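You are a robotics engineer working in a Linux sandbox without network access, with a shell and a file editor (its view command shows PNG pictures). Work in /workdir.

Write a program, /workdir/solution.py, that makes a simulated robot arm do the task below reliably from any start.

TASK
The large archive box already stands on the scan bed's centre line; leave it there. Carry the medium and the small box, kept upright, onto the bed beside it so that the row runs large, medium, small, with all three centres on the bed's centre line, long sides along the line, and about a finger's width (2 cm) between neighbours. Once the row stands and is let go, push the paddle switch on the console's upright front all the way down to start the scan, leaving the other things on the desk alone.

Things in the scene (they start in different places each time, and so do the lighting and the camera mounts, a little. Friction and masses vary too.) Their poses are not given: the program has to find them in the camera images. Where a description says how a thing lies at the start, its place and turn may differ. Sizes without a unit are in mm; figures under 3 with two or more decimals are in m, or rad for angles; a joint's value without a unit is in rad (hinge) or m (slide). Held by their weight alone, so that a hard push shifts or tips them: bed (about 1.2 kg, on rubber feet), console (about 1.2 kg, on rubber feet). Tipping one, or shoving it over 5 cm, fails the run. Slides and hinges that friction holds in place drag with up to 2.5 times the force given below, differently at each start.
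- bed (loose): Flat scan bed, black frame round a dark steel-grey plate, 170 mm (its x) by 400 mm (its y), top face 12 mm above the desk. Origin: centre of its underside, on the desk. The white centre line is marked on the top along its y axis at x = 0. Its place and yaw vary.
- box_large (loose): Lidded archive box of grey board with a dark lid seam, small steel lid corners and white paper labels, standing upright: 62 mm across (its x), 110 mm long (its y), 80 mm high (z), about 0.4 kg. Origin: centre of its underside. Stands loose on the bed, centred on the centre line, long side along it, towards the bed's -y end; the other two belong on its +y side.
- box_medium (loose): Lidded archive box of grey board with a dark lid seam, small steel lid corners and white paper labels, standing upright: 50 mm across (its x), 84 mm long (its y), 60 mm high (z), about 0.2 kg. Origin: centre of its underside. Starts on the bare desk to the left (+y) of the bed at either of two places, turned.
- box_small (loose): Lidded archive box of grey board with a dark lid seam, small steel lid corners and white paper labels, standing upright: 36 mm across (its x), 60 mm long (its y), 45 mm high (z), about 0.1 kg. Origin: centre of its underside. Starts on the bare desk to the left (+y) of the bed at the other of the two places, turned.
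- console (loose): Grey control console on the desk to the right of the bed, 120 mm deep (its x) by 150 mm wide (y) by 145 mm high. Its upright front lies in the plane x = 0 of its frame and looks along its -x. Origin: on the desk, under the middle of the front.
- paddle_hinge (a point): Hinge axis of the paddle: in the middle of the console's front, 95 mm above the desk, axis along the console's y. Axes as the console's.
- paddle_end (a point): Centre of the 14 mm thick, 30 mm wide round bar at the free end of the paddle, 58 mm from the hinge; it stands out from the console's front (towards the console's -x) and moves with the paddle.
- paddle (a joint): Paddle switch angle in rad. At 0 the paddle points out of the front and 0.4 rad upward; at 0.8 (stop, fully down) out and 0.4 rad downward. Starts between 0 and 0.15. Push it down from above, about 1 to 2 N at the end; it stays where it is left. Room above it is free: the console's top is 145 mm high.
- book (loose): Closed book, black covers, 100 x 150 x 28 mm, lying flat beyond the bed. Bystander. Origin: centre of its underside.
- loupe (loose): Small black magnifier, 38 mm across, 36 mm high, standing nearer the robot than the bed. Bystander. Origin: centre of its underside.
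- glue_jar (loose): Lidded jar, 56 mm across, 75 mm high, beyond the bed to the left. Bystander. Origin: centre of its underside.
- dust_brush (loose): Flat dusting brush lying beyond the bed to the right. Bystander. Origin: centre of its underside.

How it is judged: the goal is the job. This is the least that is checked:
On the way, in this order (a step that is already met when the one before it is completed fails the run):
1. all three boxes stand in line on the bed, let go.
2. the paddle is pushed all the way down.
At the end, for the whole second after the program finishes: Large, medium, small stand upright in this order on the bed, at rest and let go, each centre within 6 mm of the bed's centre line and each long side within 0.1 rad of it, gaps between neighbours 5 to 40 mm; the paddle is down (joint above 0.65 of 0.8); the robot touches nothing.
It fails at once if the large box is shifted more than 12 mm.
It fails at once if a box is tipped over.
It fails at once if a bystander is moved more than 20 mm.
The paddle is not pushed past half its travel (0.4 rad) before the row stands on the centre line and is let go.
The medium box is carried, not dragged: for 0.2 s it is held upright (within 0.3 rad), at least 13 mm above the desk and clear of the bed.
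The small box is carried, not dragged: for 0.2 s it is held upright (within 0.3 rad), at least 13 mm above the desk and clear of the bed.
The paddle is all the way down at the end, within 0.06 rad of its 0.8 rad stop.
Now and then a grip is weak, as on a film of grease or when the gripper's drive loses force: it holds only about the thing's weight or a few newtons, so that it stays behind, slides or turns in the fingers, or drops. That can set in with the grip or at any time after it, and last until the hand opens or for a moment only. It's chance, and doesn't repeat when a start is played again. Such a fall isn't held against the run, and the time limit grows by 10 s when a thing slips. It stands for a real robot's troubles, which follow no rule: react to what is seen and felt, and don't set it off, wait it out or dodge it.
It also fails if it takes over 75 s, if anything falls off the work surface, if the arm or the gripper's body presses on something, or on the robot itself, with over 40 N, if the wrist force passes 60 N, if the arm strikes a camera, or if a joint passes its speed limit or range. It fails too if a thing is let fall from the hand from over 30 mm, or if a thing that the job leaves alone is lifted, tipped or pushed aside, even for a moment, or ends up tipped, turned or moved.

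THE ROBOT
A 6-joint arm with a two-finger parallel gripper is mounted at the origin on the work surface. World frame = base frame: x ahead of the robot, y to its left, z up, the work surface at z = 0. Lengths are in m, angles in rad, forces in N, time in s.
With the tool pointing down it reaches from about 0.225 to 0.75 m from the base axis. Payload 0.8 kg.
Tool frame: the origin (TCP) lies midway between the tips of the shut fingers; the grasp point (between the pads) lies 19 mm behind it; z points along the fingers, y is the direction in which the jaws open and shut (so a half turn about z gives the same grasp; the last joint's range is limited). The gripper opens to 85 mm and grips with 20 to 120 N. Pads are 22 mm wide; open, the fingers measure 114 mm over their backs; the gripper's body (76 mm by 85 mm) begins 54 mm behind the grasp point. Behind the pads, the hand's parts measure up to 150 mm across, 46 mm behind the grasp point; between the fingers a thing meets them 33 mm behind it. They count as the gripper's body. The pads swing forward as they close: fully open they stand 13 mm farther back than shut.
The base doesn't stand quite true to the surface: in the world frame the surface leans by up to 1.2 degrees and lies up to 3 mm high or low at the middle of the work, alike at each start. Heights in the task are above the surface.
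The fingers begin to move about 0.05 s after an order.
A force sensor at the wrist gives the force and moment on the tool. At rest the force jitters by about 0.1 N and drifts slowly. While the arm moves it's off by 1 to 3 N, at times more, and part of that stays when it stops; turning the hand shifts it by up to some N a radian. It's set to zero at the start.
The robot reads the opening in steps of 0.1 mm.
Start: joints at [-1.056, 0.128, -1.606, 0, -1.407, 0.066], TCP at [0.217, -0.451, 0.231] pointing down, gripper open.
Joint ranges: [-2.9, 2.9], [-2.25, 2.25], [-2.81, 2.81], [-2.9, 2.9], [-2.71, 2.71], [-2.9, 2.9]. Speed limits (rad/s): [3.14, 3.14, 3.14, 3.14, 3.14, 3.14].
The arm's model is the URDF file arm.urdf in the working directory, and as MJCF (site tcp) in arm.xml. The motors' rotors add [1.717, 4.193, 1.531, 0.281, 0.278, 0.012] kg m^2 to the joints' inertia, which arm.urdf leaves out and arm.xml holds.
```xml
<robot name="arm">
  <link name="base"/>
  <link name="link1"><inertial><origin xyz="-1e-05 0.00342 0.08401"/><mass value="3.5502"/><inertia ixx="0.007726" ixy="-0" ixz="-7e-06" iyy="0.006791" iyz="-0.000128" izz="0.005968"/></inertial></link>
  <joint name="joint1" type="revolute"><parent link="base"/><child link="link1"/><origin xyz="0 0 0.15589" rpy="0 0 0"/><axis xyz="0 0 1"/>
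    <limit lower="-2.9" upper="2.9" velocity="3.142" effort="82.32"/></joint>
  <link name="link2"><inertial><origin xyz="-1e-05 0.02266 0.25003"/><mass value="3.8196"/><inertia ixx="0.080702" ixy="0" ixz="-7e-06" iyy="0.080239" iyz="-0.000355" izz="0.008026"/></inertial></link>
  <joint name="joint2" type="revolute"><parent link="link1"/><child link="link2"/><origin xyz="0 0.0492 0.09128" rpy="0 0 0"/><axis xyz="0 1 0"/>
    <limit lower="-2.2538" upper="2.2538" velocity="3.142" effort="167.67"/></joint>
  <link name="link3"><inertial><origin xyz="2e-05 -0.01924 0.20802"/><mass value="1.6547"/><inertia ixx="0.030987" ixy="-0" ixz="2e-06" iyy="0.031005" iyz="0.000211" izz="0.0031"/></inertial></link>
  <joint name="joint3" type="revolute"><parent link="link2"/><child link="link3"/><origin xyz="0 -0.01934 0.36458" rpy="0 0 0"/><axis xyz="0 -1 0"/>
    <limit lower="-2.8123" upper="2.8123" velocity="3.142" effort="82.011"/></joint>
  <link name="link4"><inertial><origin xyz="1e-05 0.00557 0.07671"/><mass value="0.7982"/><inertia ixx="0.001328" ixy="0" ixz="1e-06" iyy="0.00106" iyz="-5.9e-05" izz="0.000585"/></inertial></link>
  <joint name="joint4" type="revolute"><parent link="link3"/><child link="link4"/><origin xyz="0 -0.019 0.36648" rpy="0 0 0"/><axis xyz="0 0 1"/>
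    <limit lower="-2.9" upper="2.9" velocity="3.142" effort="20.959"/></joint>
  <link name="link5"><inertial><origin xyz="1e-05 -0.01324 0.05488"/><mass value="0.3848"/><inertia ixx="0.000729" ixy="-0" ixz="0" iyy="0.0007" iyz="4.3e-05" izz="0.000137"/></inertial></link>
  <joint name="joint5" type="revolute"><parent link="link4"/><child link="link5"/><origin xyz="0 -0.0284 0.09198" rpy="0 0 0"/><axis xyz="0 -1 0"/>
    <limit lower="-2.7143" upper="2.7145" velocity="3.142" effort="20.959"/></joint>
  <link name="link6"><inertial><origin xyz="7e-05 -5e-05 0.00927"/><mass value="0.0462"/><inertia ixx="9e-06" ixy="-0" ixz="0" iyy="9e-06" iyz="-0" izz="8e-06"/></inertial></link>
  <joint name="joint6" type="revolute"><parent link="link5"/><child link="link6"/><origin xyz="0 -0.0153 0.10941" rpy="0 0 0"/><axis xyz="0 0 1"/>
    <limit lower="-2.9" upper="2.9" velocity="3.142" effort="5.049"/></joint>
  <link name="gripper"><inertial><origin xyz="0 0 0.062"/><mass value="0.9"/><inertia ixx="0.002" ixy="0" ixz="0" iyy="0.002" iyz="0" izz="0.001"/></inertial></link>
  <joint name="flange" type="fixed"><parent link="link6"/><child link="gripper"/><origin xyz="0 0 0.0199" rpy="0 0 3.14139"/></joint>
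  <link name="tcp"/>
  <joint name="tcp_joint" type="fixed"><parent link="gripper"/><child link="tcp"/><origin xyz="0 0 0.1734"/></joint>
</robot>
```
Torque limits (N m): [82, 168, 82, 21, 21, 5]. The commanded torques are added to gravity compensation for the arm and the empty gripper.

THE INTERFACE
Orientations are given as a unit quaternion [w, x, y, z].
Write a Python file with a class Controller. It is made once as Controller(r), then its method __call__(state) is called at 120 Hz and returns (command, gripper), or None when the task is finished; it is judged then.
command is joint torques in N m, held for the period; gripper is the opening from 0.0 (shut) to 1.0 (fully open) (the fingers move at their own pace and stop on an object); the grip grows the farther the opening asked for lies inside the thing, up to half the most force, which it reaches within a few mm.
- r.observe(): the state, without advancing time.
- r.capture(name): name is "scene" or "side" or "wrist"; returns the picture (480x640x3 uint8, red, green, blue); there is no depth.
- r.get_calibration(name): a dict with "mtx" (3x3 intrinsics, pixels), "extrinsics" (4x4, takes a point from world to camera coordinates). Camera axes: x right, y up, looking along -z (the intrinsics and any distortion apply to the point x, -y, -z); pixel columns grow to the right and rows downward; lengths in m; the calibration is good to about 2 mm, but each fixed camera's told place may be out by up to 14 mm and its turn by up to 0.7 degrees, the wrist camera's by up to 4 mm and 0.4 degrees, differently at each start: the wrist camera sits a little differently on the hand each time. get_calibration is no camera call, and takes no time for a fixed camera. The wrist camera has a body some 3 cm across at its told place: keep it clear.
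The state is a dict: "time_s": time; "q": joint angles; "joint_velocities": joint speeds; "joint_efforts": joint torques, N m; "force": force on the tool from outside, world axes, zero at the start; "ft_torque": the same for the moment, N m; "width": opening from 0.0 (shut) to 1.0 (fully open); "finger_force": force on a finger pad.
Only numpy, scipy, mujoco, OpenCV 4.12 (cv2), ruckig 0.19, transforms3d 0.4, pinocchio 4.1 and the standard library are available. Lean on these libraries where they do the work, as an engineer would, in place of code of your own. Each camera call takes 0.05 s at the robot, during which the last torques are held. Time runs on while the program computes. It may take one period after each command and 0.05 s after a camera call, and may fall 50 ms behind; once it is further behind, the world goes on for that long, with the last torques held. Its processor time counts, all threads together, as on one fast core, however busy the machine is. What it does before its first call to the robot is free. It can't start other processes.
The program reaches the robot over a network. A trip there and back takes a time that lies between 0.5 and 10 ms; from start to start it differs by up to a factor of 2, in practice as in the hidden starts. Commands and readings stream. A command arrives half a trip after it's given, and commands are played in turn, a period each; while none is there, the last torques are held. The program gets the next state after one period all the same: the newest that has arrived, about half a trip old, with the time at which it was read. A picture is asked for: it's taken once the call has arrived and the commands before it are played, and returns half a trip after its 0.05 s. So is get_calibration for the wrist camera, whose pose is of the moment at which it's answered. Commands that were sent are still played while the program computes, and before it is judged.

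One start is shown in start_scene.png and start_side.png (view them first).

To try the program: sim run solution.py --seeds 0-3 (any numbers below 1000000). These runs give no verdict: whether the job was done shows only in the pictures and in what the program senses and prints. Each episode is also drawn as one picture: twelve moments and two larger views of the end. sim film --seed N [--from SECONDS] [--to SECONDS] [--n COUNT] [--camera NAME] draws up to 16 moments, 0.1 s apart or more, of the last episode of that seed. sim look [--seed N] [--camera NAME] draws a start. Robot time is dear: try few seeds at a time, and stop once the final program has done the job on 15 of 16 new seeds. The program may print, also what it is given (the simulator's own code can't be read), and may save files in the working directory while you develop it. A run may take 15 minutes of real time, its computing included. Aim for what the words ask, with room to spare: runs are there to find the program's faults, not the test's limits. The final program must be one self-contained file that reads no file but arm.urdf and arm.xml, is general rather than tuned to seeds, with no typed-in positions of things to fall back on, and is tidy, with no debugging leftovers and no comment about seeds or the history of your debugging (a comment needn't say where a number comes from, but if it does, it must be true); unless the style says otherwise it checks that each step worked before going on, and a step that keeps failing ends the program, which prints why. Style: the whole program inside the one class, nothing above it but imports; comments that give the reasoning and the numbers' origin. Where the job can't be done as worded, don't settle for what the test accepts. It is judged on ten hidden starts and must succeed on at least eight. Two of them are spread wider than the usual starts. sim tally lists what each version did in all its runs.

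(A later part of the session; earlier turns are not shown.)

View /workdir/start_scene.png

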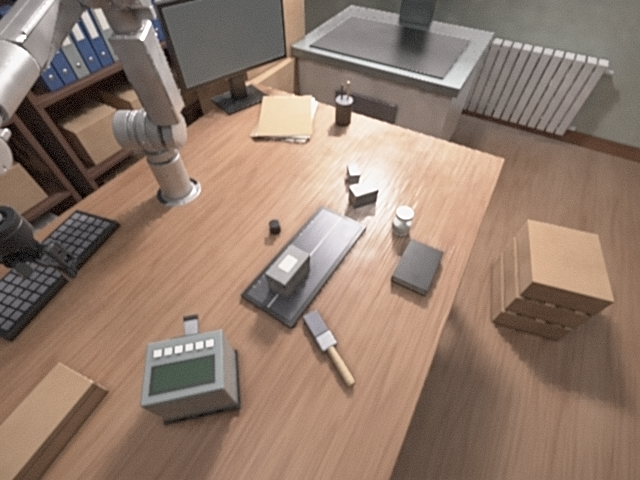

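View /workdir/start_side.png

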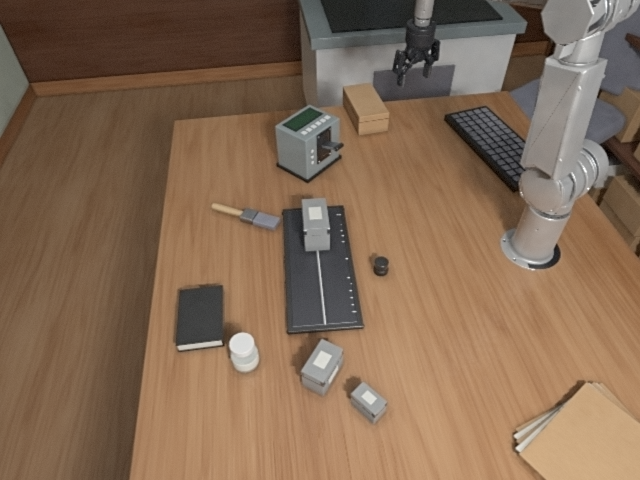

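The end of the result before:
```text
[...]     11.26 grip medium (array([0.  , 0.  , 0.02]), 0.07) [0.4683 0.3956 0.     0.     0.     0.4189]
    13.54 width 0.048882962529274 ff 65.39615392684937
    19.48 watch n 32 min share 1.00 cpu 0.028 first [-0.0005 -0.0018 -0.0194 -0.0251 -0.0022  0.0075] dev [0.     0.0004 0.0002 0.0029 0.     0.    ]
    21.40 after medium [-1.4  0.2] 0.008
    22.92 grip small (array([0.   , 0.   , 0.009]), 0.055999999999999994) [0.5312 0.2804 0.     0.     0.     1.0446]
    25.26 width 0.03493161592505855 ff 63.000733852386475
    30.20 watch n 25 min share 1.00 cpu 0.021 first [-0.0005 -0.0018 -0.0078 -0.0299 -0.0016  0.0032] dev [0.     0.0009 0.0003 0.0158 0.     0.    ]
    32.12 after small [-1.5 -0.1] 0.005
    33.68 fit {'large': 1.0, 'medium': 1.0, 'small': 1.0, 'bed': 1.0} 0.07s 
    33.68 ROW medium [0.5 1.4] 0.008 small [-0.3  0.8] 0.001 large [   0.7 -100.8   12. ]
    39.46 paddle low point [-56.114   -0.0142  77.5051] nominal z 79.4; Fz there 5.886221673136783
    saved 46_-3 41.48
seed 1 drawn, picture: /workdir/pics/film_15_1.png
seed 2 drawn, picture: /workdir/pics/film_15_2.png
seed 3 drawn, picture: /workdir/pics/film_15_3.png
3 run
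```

```bash
cd /workdir; cat >> dev/show.py <<'E'
def paddle(s,shot):
    v,st,t=shot; s.pose,s.mount,s.desk=st; k=4; c=s.pose['console']
    s.fit([(v,'console')],{'console':(.003,.003,.003,0,0,.01)},(4,2)); T=s.camera(v)@s.frame(s.pose['console'])
    im=cv2.resize(v.image[:,:,::-1].astype(np.uint8),None,fx=k,fy=k,interpolation=cv2.INTER_CUBIC)
    for th,col in ((.8,(0,255,0)),(.74,(0,0,255))):
        a=np.linspace(0,6.28,24); P=np.concatenate([np.c_[-.058*np.cos(.4-th)+.007*np.cos(a),a*0+y,.095+.058*np.sin(.4-th)+.007*np.sin(a)] for y in (-.015,.015)])
        u=(s.project(v.K,T,P)+.5)*k-.5; cv2.polylines(im,[cv2.convexHull(np.round(u*16).astype(np.int32))],True,col,1,cv2.LINE_AA,4)
    x,y=u.mean(0).astype(int); return im[max(y-300,0):max(y-300,0)+480,x-240:x+400]
E
python -c "
import sys; sys.path.insert(0,'dev')
from show import *
ims=[]; rows=[]
for tag in ('59_-15','60_2','46_-3'):
  s,D=load(tag); S=D['shots']; ims+=[paddle(s,S[-1]),draw(s,S[-2]),chart(s,D['maps'][0])]
  L=D['log']; i=np.where(L[:,40]<1)[0][0]; k=i+L[i:,44].argmin(); rows+=[('Fz',L[k-420:k+60,39]),('z',L[k-420:k+60,44])]
  if tag=='59_-15': j=np.searchsorted(L[:,0],13.3); rows+=[('ff slip',L[j:j+480,41]),('w',L[j:j+480,40]),('F',L[j:j+480,37:40]),('z',L[j:j+480,44])]
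sheet(ims); plot('pics/p.png',np.arange(480)/120,rows,H=130)"
```

View /workdir/pics/m.png

View /workdir/pics/p.png

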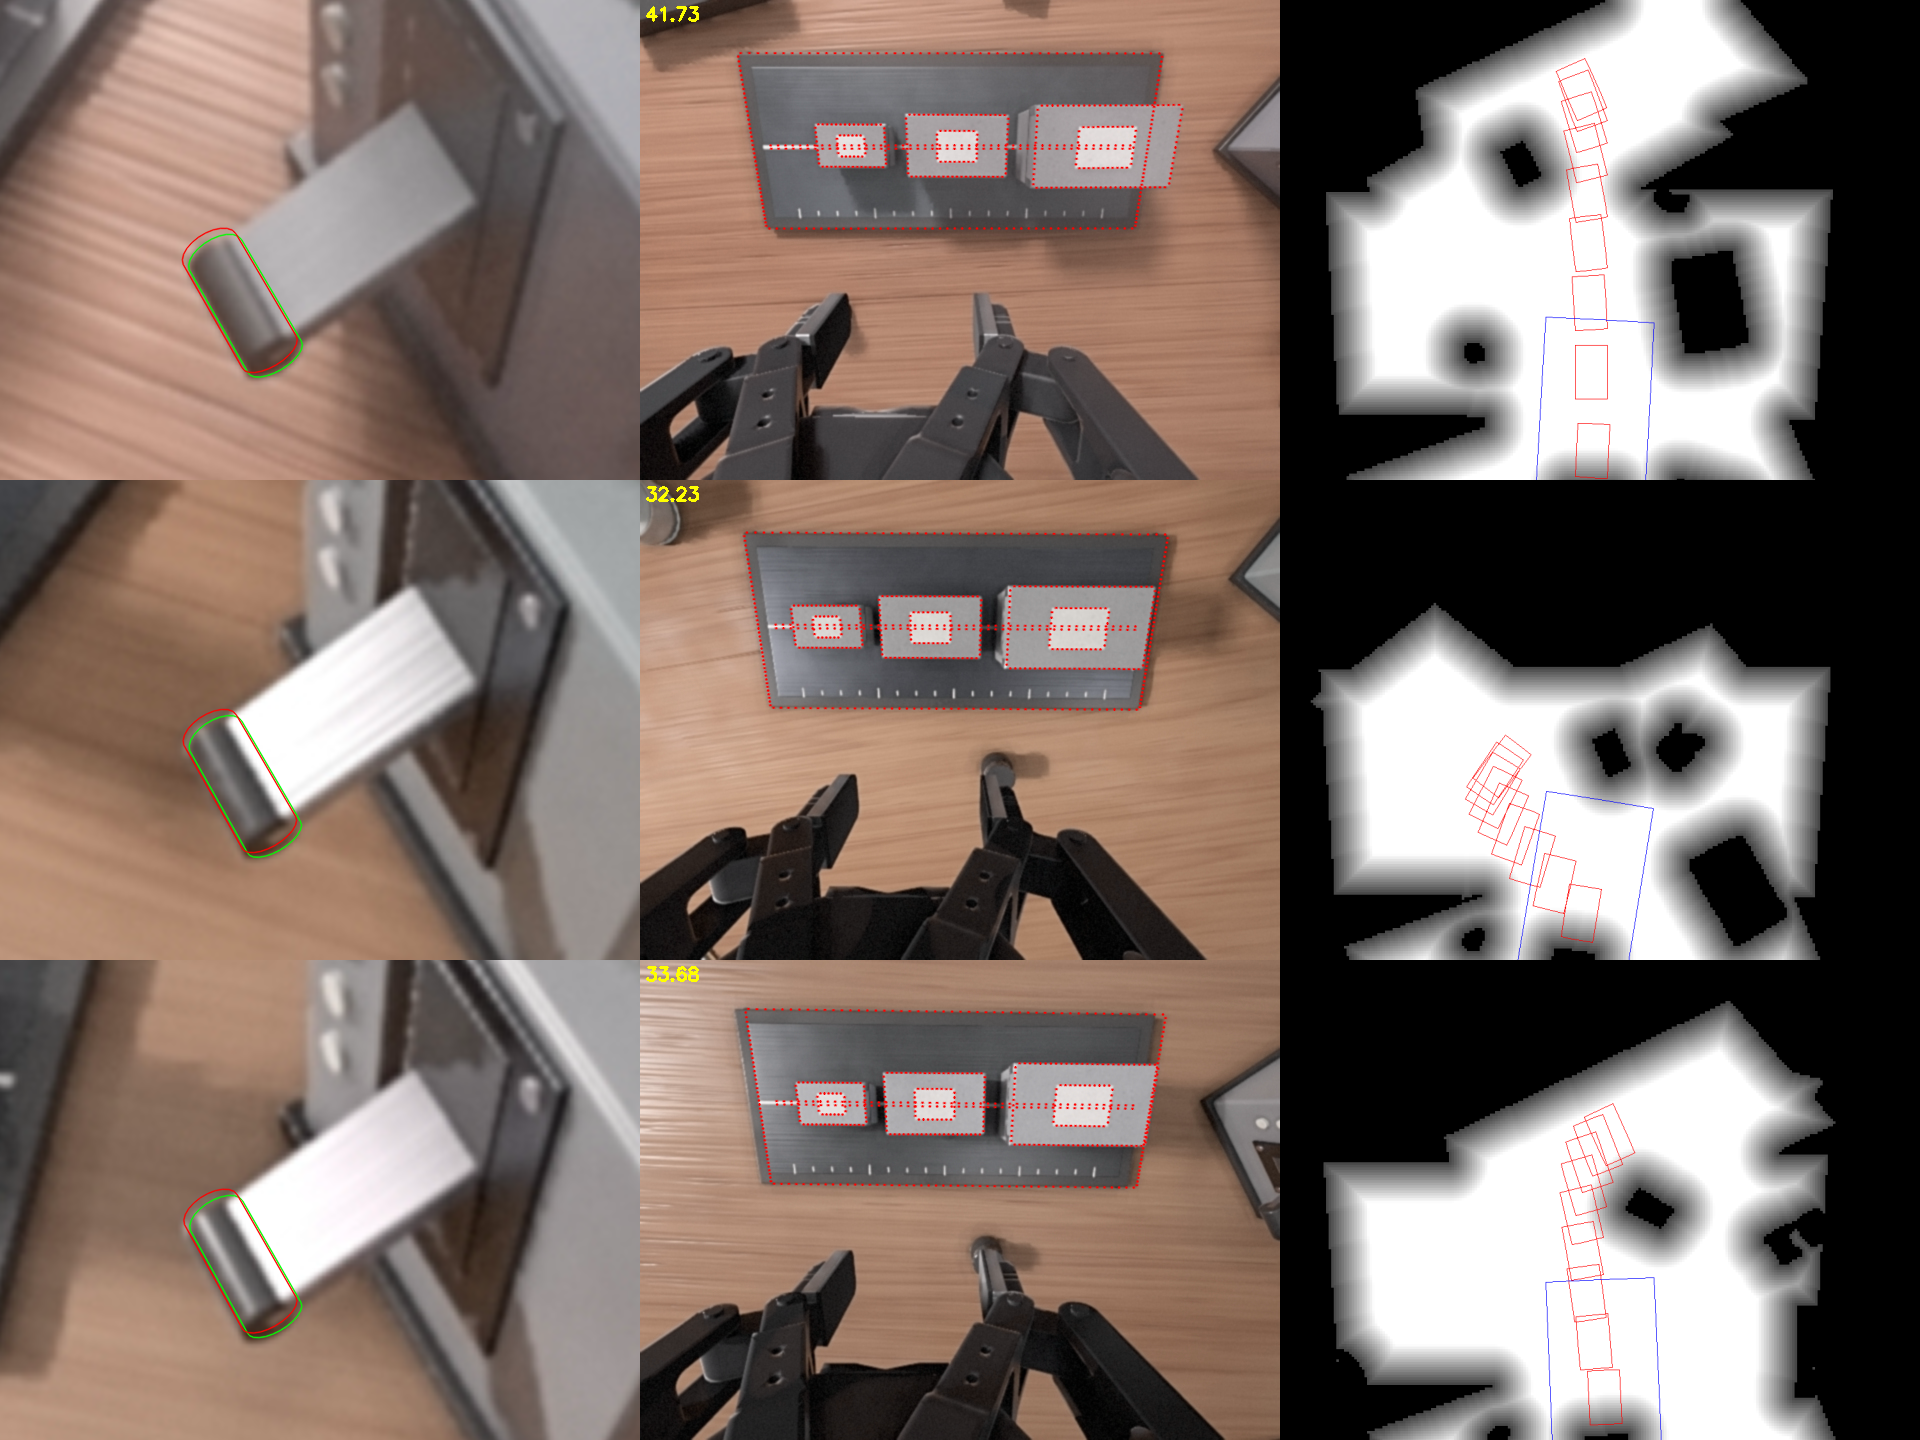

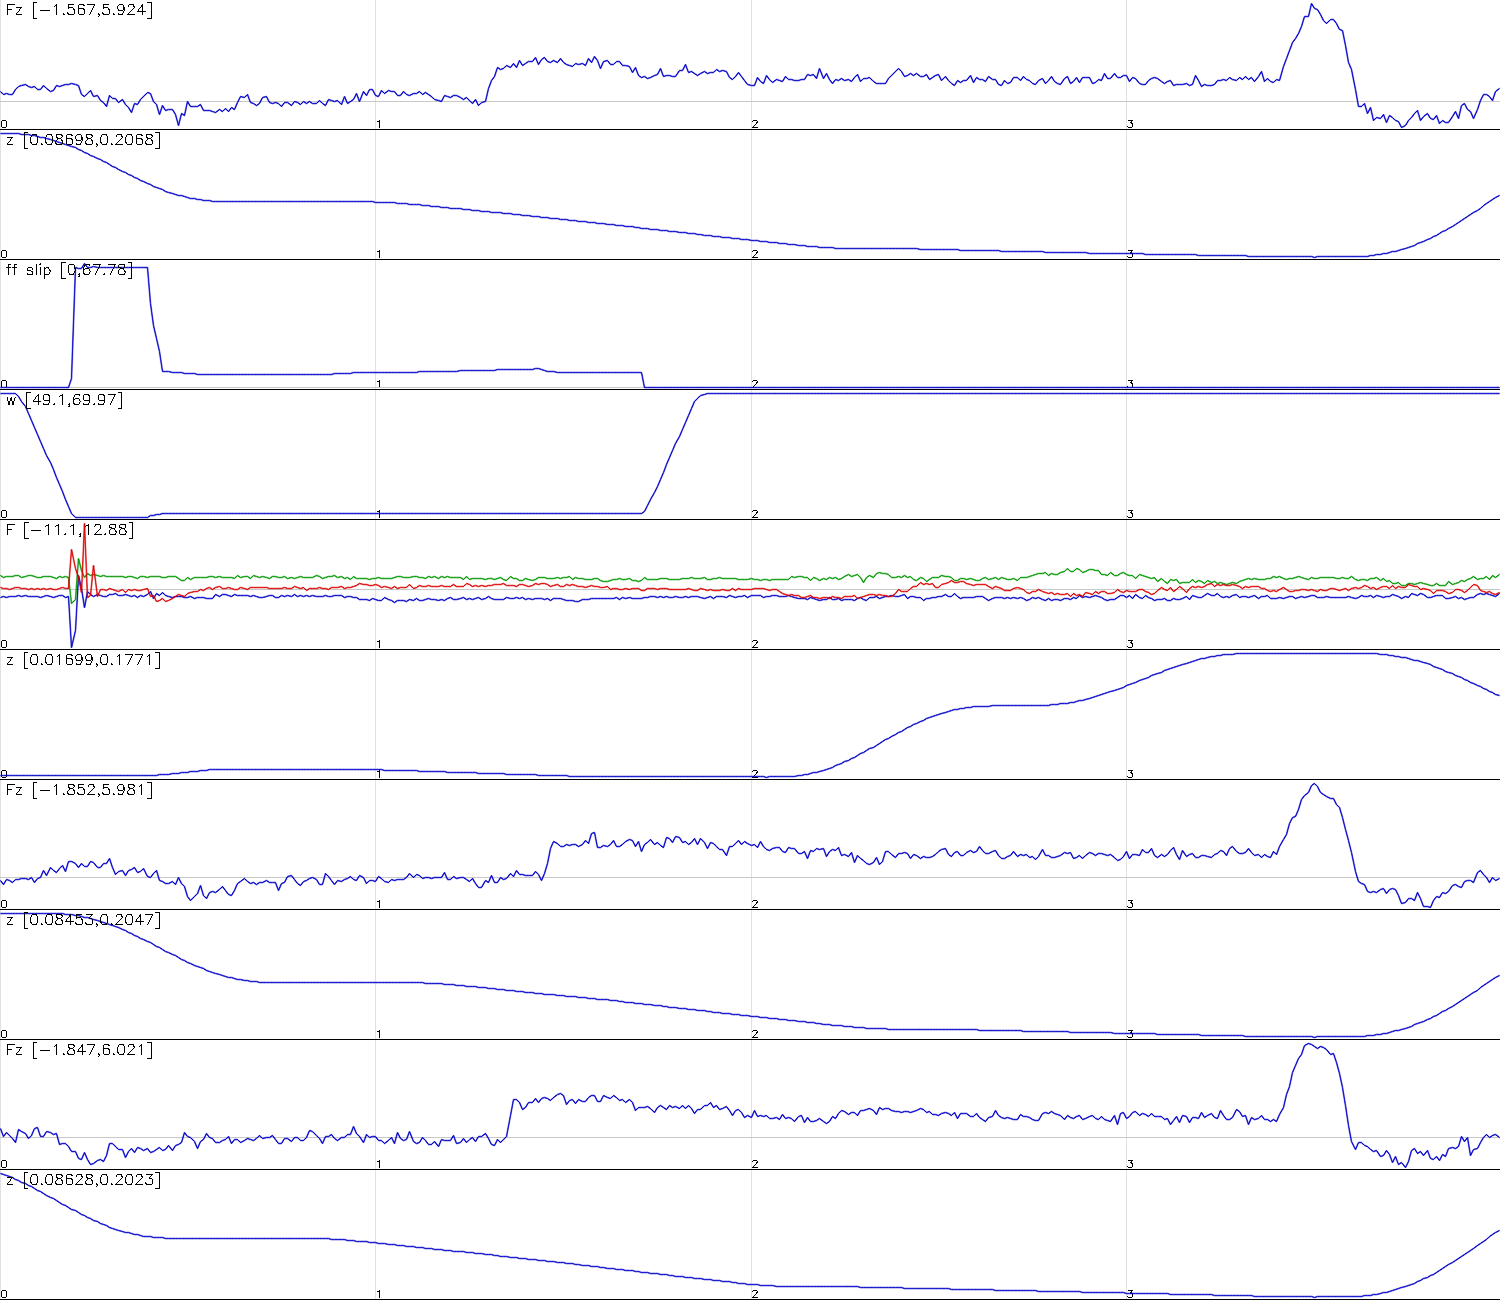

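```bash
cd /workdir; python - <<'E'
import sys; sys.path.insert(0,'dev'); from ed import edit
t=open('solution.py').read()
def between(a,b): i=t.index(a); return t[i:t.index(b,i)]
edit(
'''        peak = strength[:, 1:-1].argmax(axis=1) + 1
''','''        eligible = np.ones(strength.shape, bool)
        if name == "bed":
            # Its outline is where wood begins, not a shadow's border or the shiny plate's rim.
            eligible[shade == 0] = np.diff(self.warmth(profile[shade == 0, ::]), axis=1)[:, 1:] > 0.008
        peak = (strength * eligible)[:, 1:-1].argmax(axis=1) + 1
'''.replace(', ::]',']'),
'''        return SimpleNamespace(view=view, name=name, points=points[good], pixels=pixels[good], normals=normals[good],
                               marked=shade[good] != 0, expected=np.count_nonzero(shade))
''','''        # Fingers hide some of a box's outline, and the finished row nearly all of the bed's line.
        telling = (shade != 0) | (name == "bed")
        return SimpleNamespace(view=view, name=name, points=points[good], pixels=pixels[good], normals=normals[good],
                               telling=telling[good], expected=np.count_nonzero(telling))
''','m.marked &','m.telling &',"its marks' edge points","its telling edge points",
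between('        red, green, blue = cv2.split','        sky ='),'        light, warmth = view.image.sum(axis=2), self.warmth(view.image)\n',
'''    def silhouettes(''','''    @staticmethod
    def warmth(pixels):
        """About 0.2 for the desk's wood, lit or shaded, and 0 for anything grey."""
        return (pixels[..., 0] - pixels[..., 2]) / (pixels.sum(axis=-1) + 1)

    def silhouettes(''',
'''        # The large box can hide nearly half of the bed's line, hence the low share.
''','''        # The large box, not yet known, hides part of the bed's edges, hence the low share.
''',
between('        # Candidates are the straight','    def over_bed'),'''        # Candidates are cubic Bezier curves whose inner control points lie off the straight line.
        sideways = np.cross(goal[:3] - start[:3], (0, 0, 1))
        sideways /= np.linalg.norm(sideways) + 1e-9
        controls = np.array(list(product(np.linspace(-0.24, 0.24, 17), repeat=2)))
        bows = (controls @ (3 * s * (1 - s) * np.c_[1 - s, s]).T)[..., None] * sideways
        tracks, loads = straight[:, :2] + bows[..., :2], swept + bows[:, :, None]
        room = clearance(loads).min(axis=2)
        # Each metre costs more when it comes within 3 cm of something, and over the bed's edge,
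        # which is the worst place for a drop.
        on_bed = self.over_bed(loads)
        price = 1 + 200 * np.clip(0.03 - room, 0, None) + 3 * (on_bed.any(axis=2) & ~on_bed.all(axis=2))
        strides = np.linalg.norm(np.diff(tracks, axis=1), axis=2) + 1e-6
        cost = (strides * price[:, 1:]).sum(axis=1)
        # A route may be as tight, and as far in or out, as its ends are.
        ends, reach = [0, -1], np.linalg.norm(tracks, axis=2)
        usable = room.min(axis=1) > min(0.010, *room[0, ends]) - 0.002
        usable &= reach.min(axis=1) > min(0.27, *reach[0, ends]) - 0.005
        usable &= reach.max(axis=1) < max(0.74, *reach[0, ends]) + 0.005
        route = straight
        route[:, 2] = self.CARRY if usable.any() else self.JAR_TOP + self.CARRY
        if usable.any():
            best = np.where(usable, cost, np.inf).argmin()
            route[:, :2] = tracks[best]
            travelled = np.r_[0, np.cumsum(strides[best])]
            route = CubicSpline(travelled, route)(s[:, 0] * travelled[-1])  # evenly spaced
        return route

''',
between('    def carry(','    def slip_watch'),'''    def carry(self, name, offset, route, clearance):
        """Take the held box along `route` and stand it down: at the end, or on the way if it slips."""
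        slipped = self.slip_watch(name, offset)
        hands = np.array([self.hand_for(pose, offset) for pose in route])
        self.payload = self.MASS[name]
        held = yield from self.move(hands[0], 0.1, slipped)
        if held:
            # 0.2 m/s is about half the speed at which a dropped small box could topple.
            bumped = self.touch(10.0)
            held = yield from self.follow(hands[1:], 0.2, lambda: slipped() or bumped())
        if not held:
            print(f"The {name} box is not held firmly; it will be gripped anew.")
            now = np.linalg.norm(hands[:, :2] - self.here()[:2], axis=1).argmin()
            landing = self.landing(name, route, now, clearance)
            if landing != now and self.holds(name):
                step = np.sign(landing - now)
                yield from self.follow(hands[np.arange(now, landing, step) + step], 0.08, self.touch(6.0))

        hand = self.here()
        box = np.r_[self.point(hand, -offset), hand[3:]]
        height, box[2] = box[2], self.BED_TOP * self.over_bed(box[:3])
        self.pose[name] = box
        # Go 2 mm past the expected height or until the support pushes back; a box that has slid
        # down in the fingers arrives early. 15 mm/s keeps the overshoot under 1 mm.
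        for above, speed in ((0.012, 0.06), (-0.002, 0.015)):
            if self.holds(name) and height > box[2] + above + 0.002:
                yield from self.wait(0.1)
                if not (yield from self.move(self.hand_for(box + (0, 0, above, 0, 0, 0), offset), speed, self.touch(4.0))):
                    break

    def landing(self, name, route, now, clearance):
        """The route's nearest pose where a box stands flat and free, never a step up from `now`."""
        on_bed = self.over_bed(route[now, :3])
        for k in range(now, len(route)) if on_bed else range(now, -1, -1):
            outline = self.footprint(name, route[k], 0.003)
            if (self.over_bed(outline) == on_bed).all() and clearance(outline).min() > 0:
                break
        return k

    def holds(self, name):
        return abs(self.width() - self.SIZE[name][0]) < 0.004

''',
'self.carry(name, offset, route)','self.carry(name, offset, route, clearance)',
'        return abs(self.width() - width) < 0.003\n','        return self.holds(name)\n',
'''            if self.width() < self.SIZE[name][0] - 0.004 or self.state["finger_force"] < 8.0:
''','''            # A sound grip reads about 60 N, and none should be under the gripper's least, 20 N.
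            if not self.holds(name) or self.state["finger_force"] < 20.0:
''',
'''        self.pose[name] = np.r_[np.negative(offset), 0, 0, 0]
''','''        self.pose[name] = np.r_[-offset, 0, 0, 0]  # counted from the hand until it is put down
''',
'(-0.05, 0.22, 0)), 0, 0.35, 0.44)','(-0.05, 0.30, 0)), 0, 0.35, 0.48)',
between('        for camera in ("side", "scene"):','            if score < 0.25'),'''        for fixed in self.fixed_views:
            score, guess = self.search(fixed, name, centre, 0.3, 0, yaws, cell)
''',
'self.fixed_views = {}','self.fixed_views = []',
'''        # The console is on the right and''','''        yield from self.park()
        self.fixed_views = [self.capture("side"), self.capture("scene")]
        # The console is on the right and''',
'at most 5 mm past','at most 7 mm past','arc(0.66, 0.9)','arc(0.66, 0.94)','short < 0.002','short < 0.003')
E
cat > dev/t3.py <<'E'
import sys; sys.path.insert(0,'dev')
from show import *; from itertools import product; import glob,copy,time
for fn in sorted(glob.glob('data/run_*')):
  tag=fn[9:-4]
  for fs in (1,1.01,1.02):
    s,D=load(tag); S=[x for x in D['shots'] if x[0].wrist][:7]; s.pose=copy.deepcopy(S[-1][1][0]); V=[x[0] for x in S]
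    s.pose['bed']=S[3][1][0]['bed'].copy(); s.pose['console'][2]=0; s.mount=np.zeros(6); s.desk=np.zeros(6)
    for v in V: v.K=v.K.copy(); v.K[0,0]*=fs; v.K[1,1]*=fs
    sights=[(v,'console') for v in V[:2]]+list(product(V[2:],('bed',*s.ROW)))
    t=time.time(); o=s.fit(sights,dict.fromkeys(s.pose,s.FLAT)|{'console':(.05,.05,.002,0,0,.5)},(10,5,2),True); t=time.time()-t
    e=np.concatenate([np.sum((s.project(m.view.K,s.camera(m.view)@s.frame(s.pose[m.name]),m.points)-m.pixels)*m.normals,1) for m in (s.match(v,n,2) for v,n in sights) if m])
    print(tag,fs,'med %.3f n %d'%(np.median(np.abs(e)),len(e)),np.round(list(o.values()),2),s.mount,s.desk[2:5],'z.5 %.4f'%(s.desk[2]-.5*s.desk[4]),'consz %.4f'%s.point(s.desk,s.pose['console'][:3])[2],s.on_bed('large')[:2],'%.1f'%t)
E
python dev/t3.py
```

```text
46_-3 1 med 0.287 n 1254 [0.95 0.54 1.   0.8  1.  ] [ 0.0006 -0.0004  0.0082  0.0038 -0.0049  0.0099] [ 0.0132 -0.0088  0.0101] z.5 0.0081 consz 0.0091 [ 0.0006 -0.1115] 0.9
46_-3 1.01 med 0.294 n 1259 [0.96 0.52 1.   0.8  1.  ] [ 0.0003 -0.0006  0.0101  0.0021 -0.0043  0.0099] [ 0.0127 -0.0087  0.0111] z.5 0.0072 consz 0.0089 [ 0.0006 -0.1117] 0.8
46_-3 1.02 med 0.283 n 1254 [0.96 0.5  1.   0.8  1.  ] [ 0.0004 -0.0009  0.0116  0.     -0.0048  0.0083] [ 0.0121 -0.0093  0.0119] z.5 0.0062 consz 0.0085 [ 0.0005 -0.1101] 0.6
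59_-15 1 med 0.286 n 1269 [0.83 0.66 1.   1.   1.  ] [-0.0036  0.0027  0.005   0.0043 -0.0014 -0.0025] [ 0.0125 -0.0079  0.0176] z.5 0.0038 consz 0.0077 [ 0.0001 -0.1219] 0.5
59_-15 1.01 med 0.297 n 1262 [0.87 0.66 1.   1.   1.  ] [-0.0043  0.0029  0.0075  0.0044  0.     -0.0032] [ 0.0122 -0.0064  0.0178] z.5 0.0033 consz 0.0076 [ 0.0002 -0.1219] 0.7
59_-15 1.02 med 0.316 n 1275 [0.96 0.65 1.   1.   1.  ] [-0.0048  0.0029  0.0107  0.0043  0.0013 -0.0032] [ 0.0116 -0.0049  0.0167] z.5 0.0032 consz 0.0077 [ 0.0004 -0.122 ] 0.6
60_2 1 med 0.378 n 1554 [0.98 0.69 1.   0.96 1.  ] [-0.0005 -0.0008  0.0059 -0.0058  0.0017  0.0027] [ 0.0085 -0.0066  0.0094] z.5 0.0038 consz 0.0059 [-0.0002 -0.0965] 1.1
60_2 1.01 med 0.380 n 1554 [0.89 0.65 1.   0.96 1.  ] [-0.0008 -0.0014  0.0082 -0.0082  0.0023  0.0033] [ 0.0099 -0.0071  0.012 ] z.5 0.0039 consz 0.0059 [-0.0004 -0.0966] 1.1
60_2 1.02 med 0.383 n 1545 [0.91 0.64 1.   0.89 0.96] [-0.0006 -0.0018  0.0106 -0.0098  0.002   0.0032] [ 0.0109 -0.0073  0.0142] z.5 0.0037 consz 0.0060 [-0.0005 -0.0966] 1.2
```

```bash
cd /workdir; cat > dev/t4.py <<'E'
import sys; sys.path.insert(0,'dev')
from show import *; from itertools import product; import glob,copy,time
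ims=[]
for tag in sys.argv[1:]:
    s,D=load(tag); S=[x for x in D['shots'] if x[0].wrist][:7]; s.pose=copy.deepcopy(S[-1][1][0]); V=[x[0] for x in S]
    s.pose['bed']=S[3][1][0]['bed'].copy(); s.pose['console'][2]=0; s.mount=np.zeros(6); s.desk=np.zeros(6)
    sights=[(v,'console') for v in V[:2]]+list(product(V[2:],('bed',*s.ROW)))
    print(s.fit(sights,dict.fromkeys(s.pose,s.FLAT)|{'console':(.05,.05,.002,0,0,.5)},(10,5,2),True))
    for v in V[1:]:
        im=v.image[:,:,::-1].astype(np.uint8).copy()
        for vv,n in sights:
            m=s.match(v,n,5) if vv is v else None
            if m:
                u=s.project(v.K,s.camera(v)@s.frame(s.pose[n]),m.points); e=np.sum((m.pixels-u)*m.normals,1)
                for a,b,c in zip(u,e,m.normals): cv2.line(im,tuple((a*16).astype(int)),tuple(((a+8*b*c)*16).astype(int)),(0,0,255) if b>0 else (0,255,0),1,cv2.LINE_AA,4)
        ims.append(im[:330])
sheet(ims)
E
python dev/t4.py 46_-3 60_2
```

View /workdir/pics/m.png

```text
{'console': np.float64(0.953125), 'bed': np.float64(0.5351351351351351), 'large': np.float64(1.0), 'small': np.float64(0.8), 'medium': np.float64(1.0)}
{'console': np.float64(0.978125), 'bed': np.float64(0.6896551724137931), 'large': np.float64(1.0), 'small': np.float64(0.9577464788732394), 'medium': np.float64(1.0)}
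```

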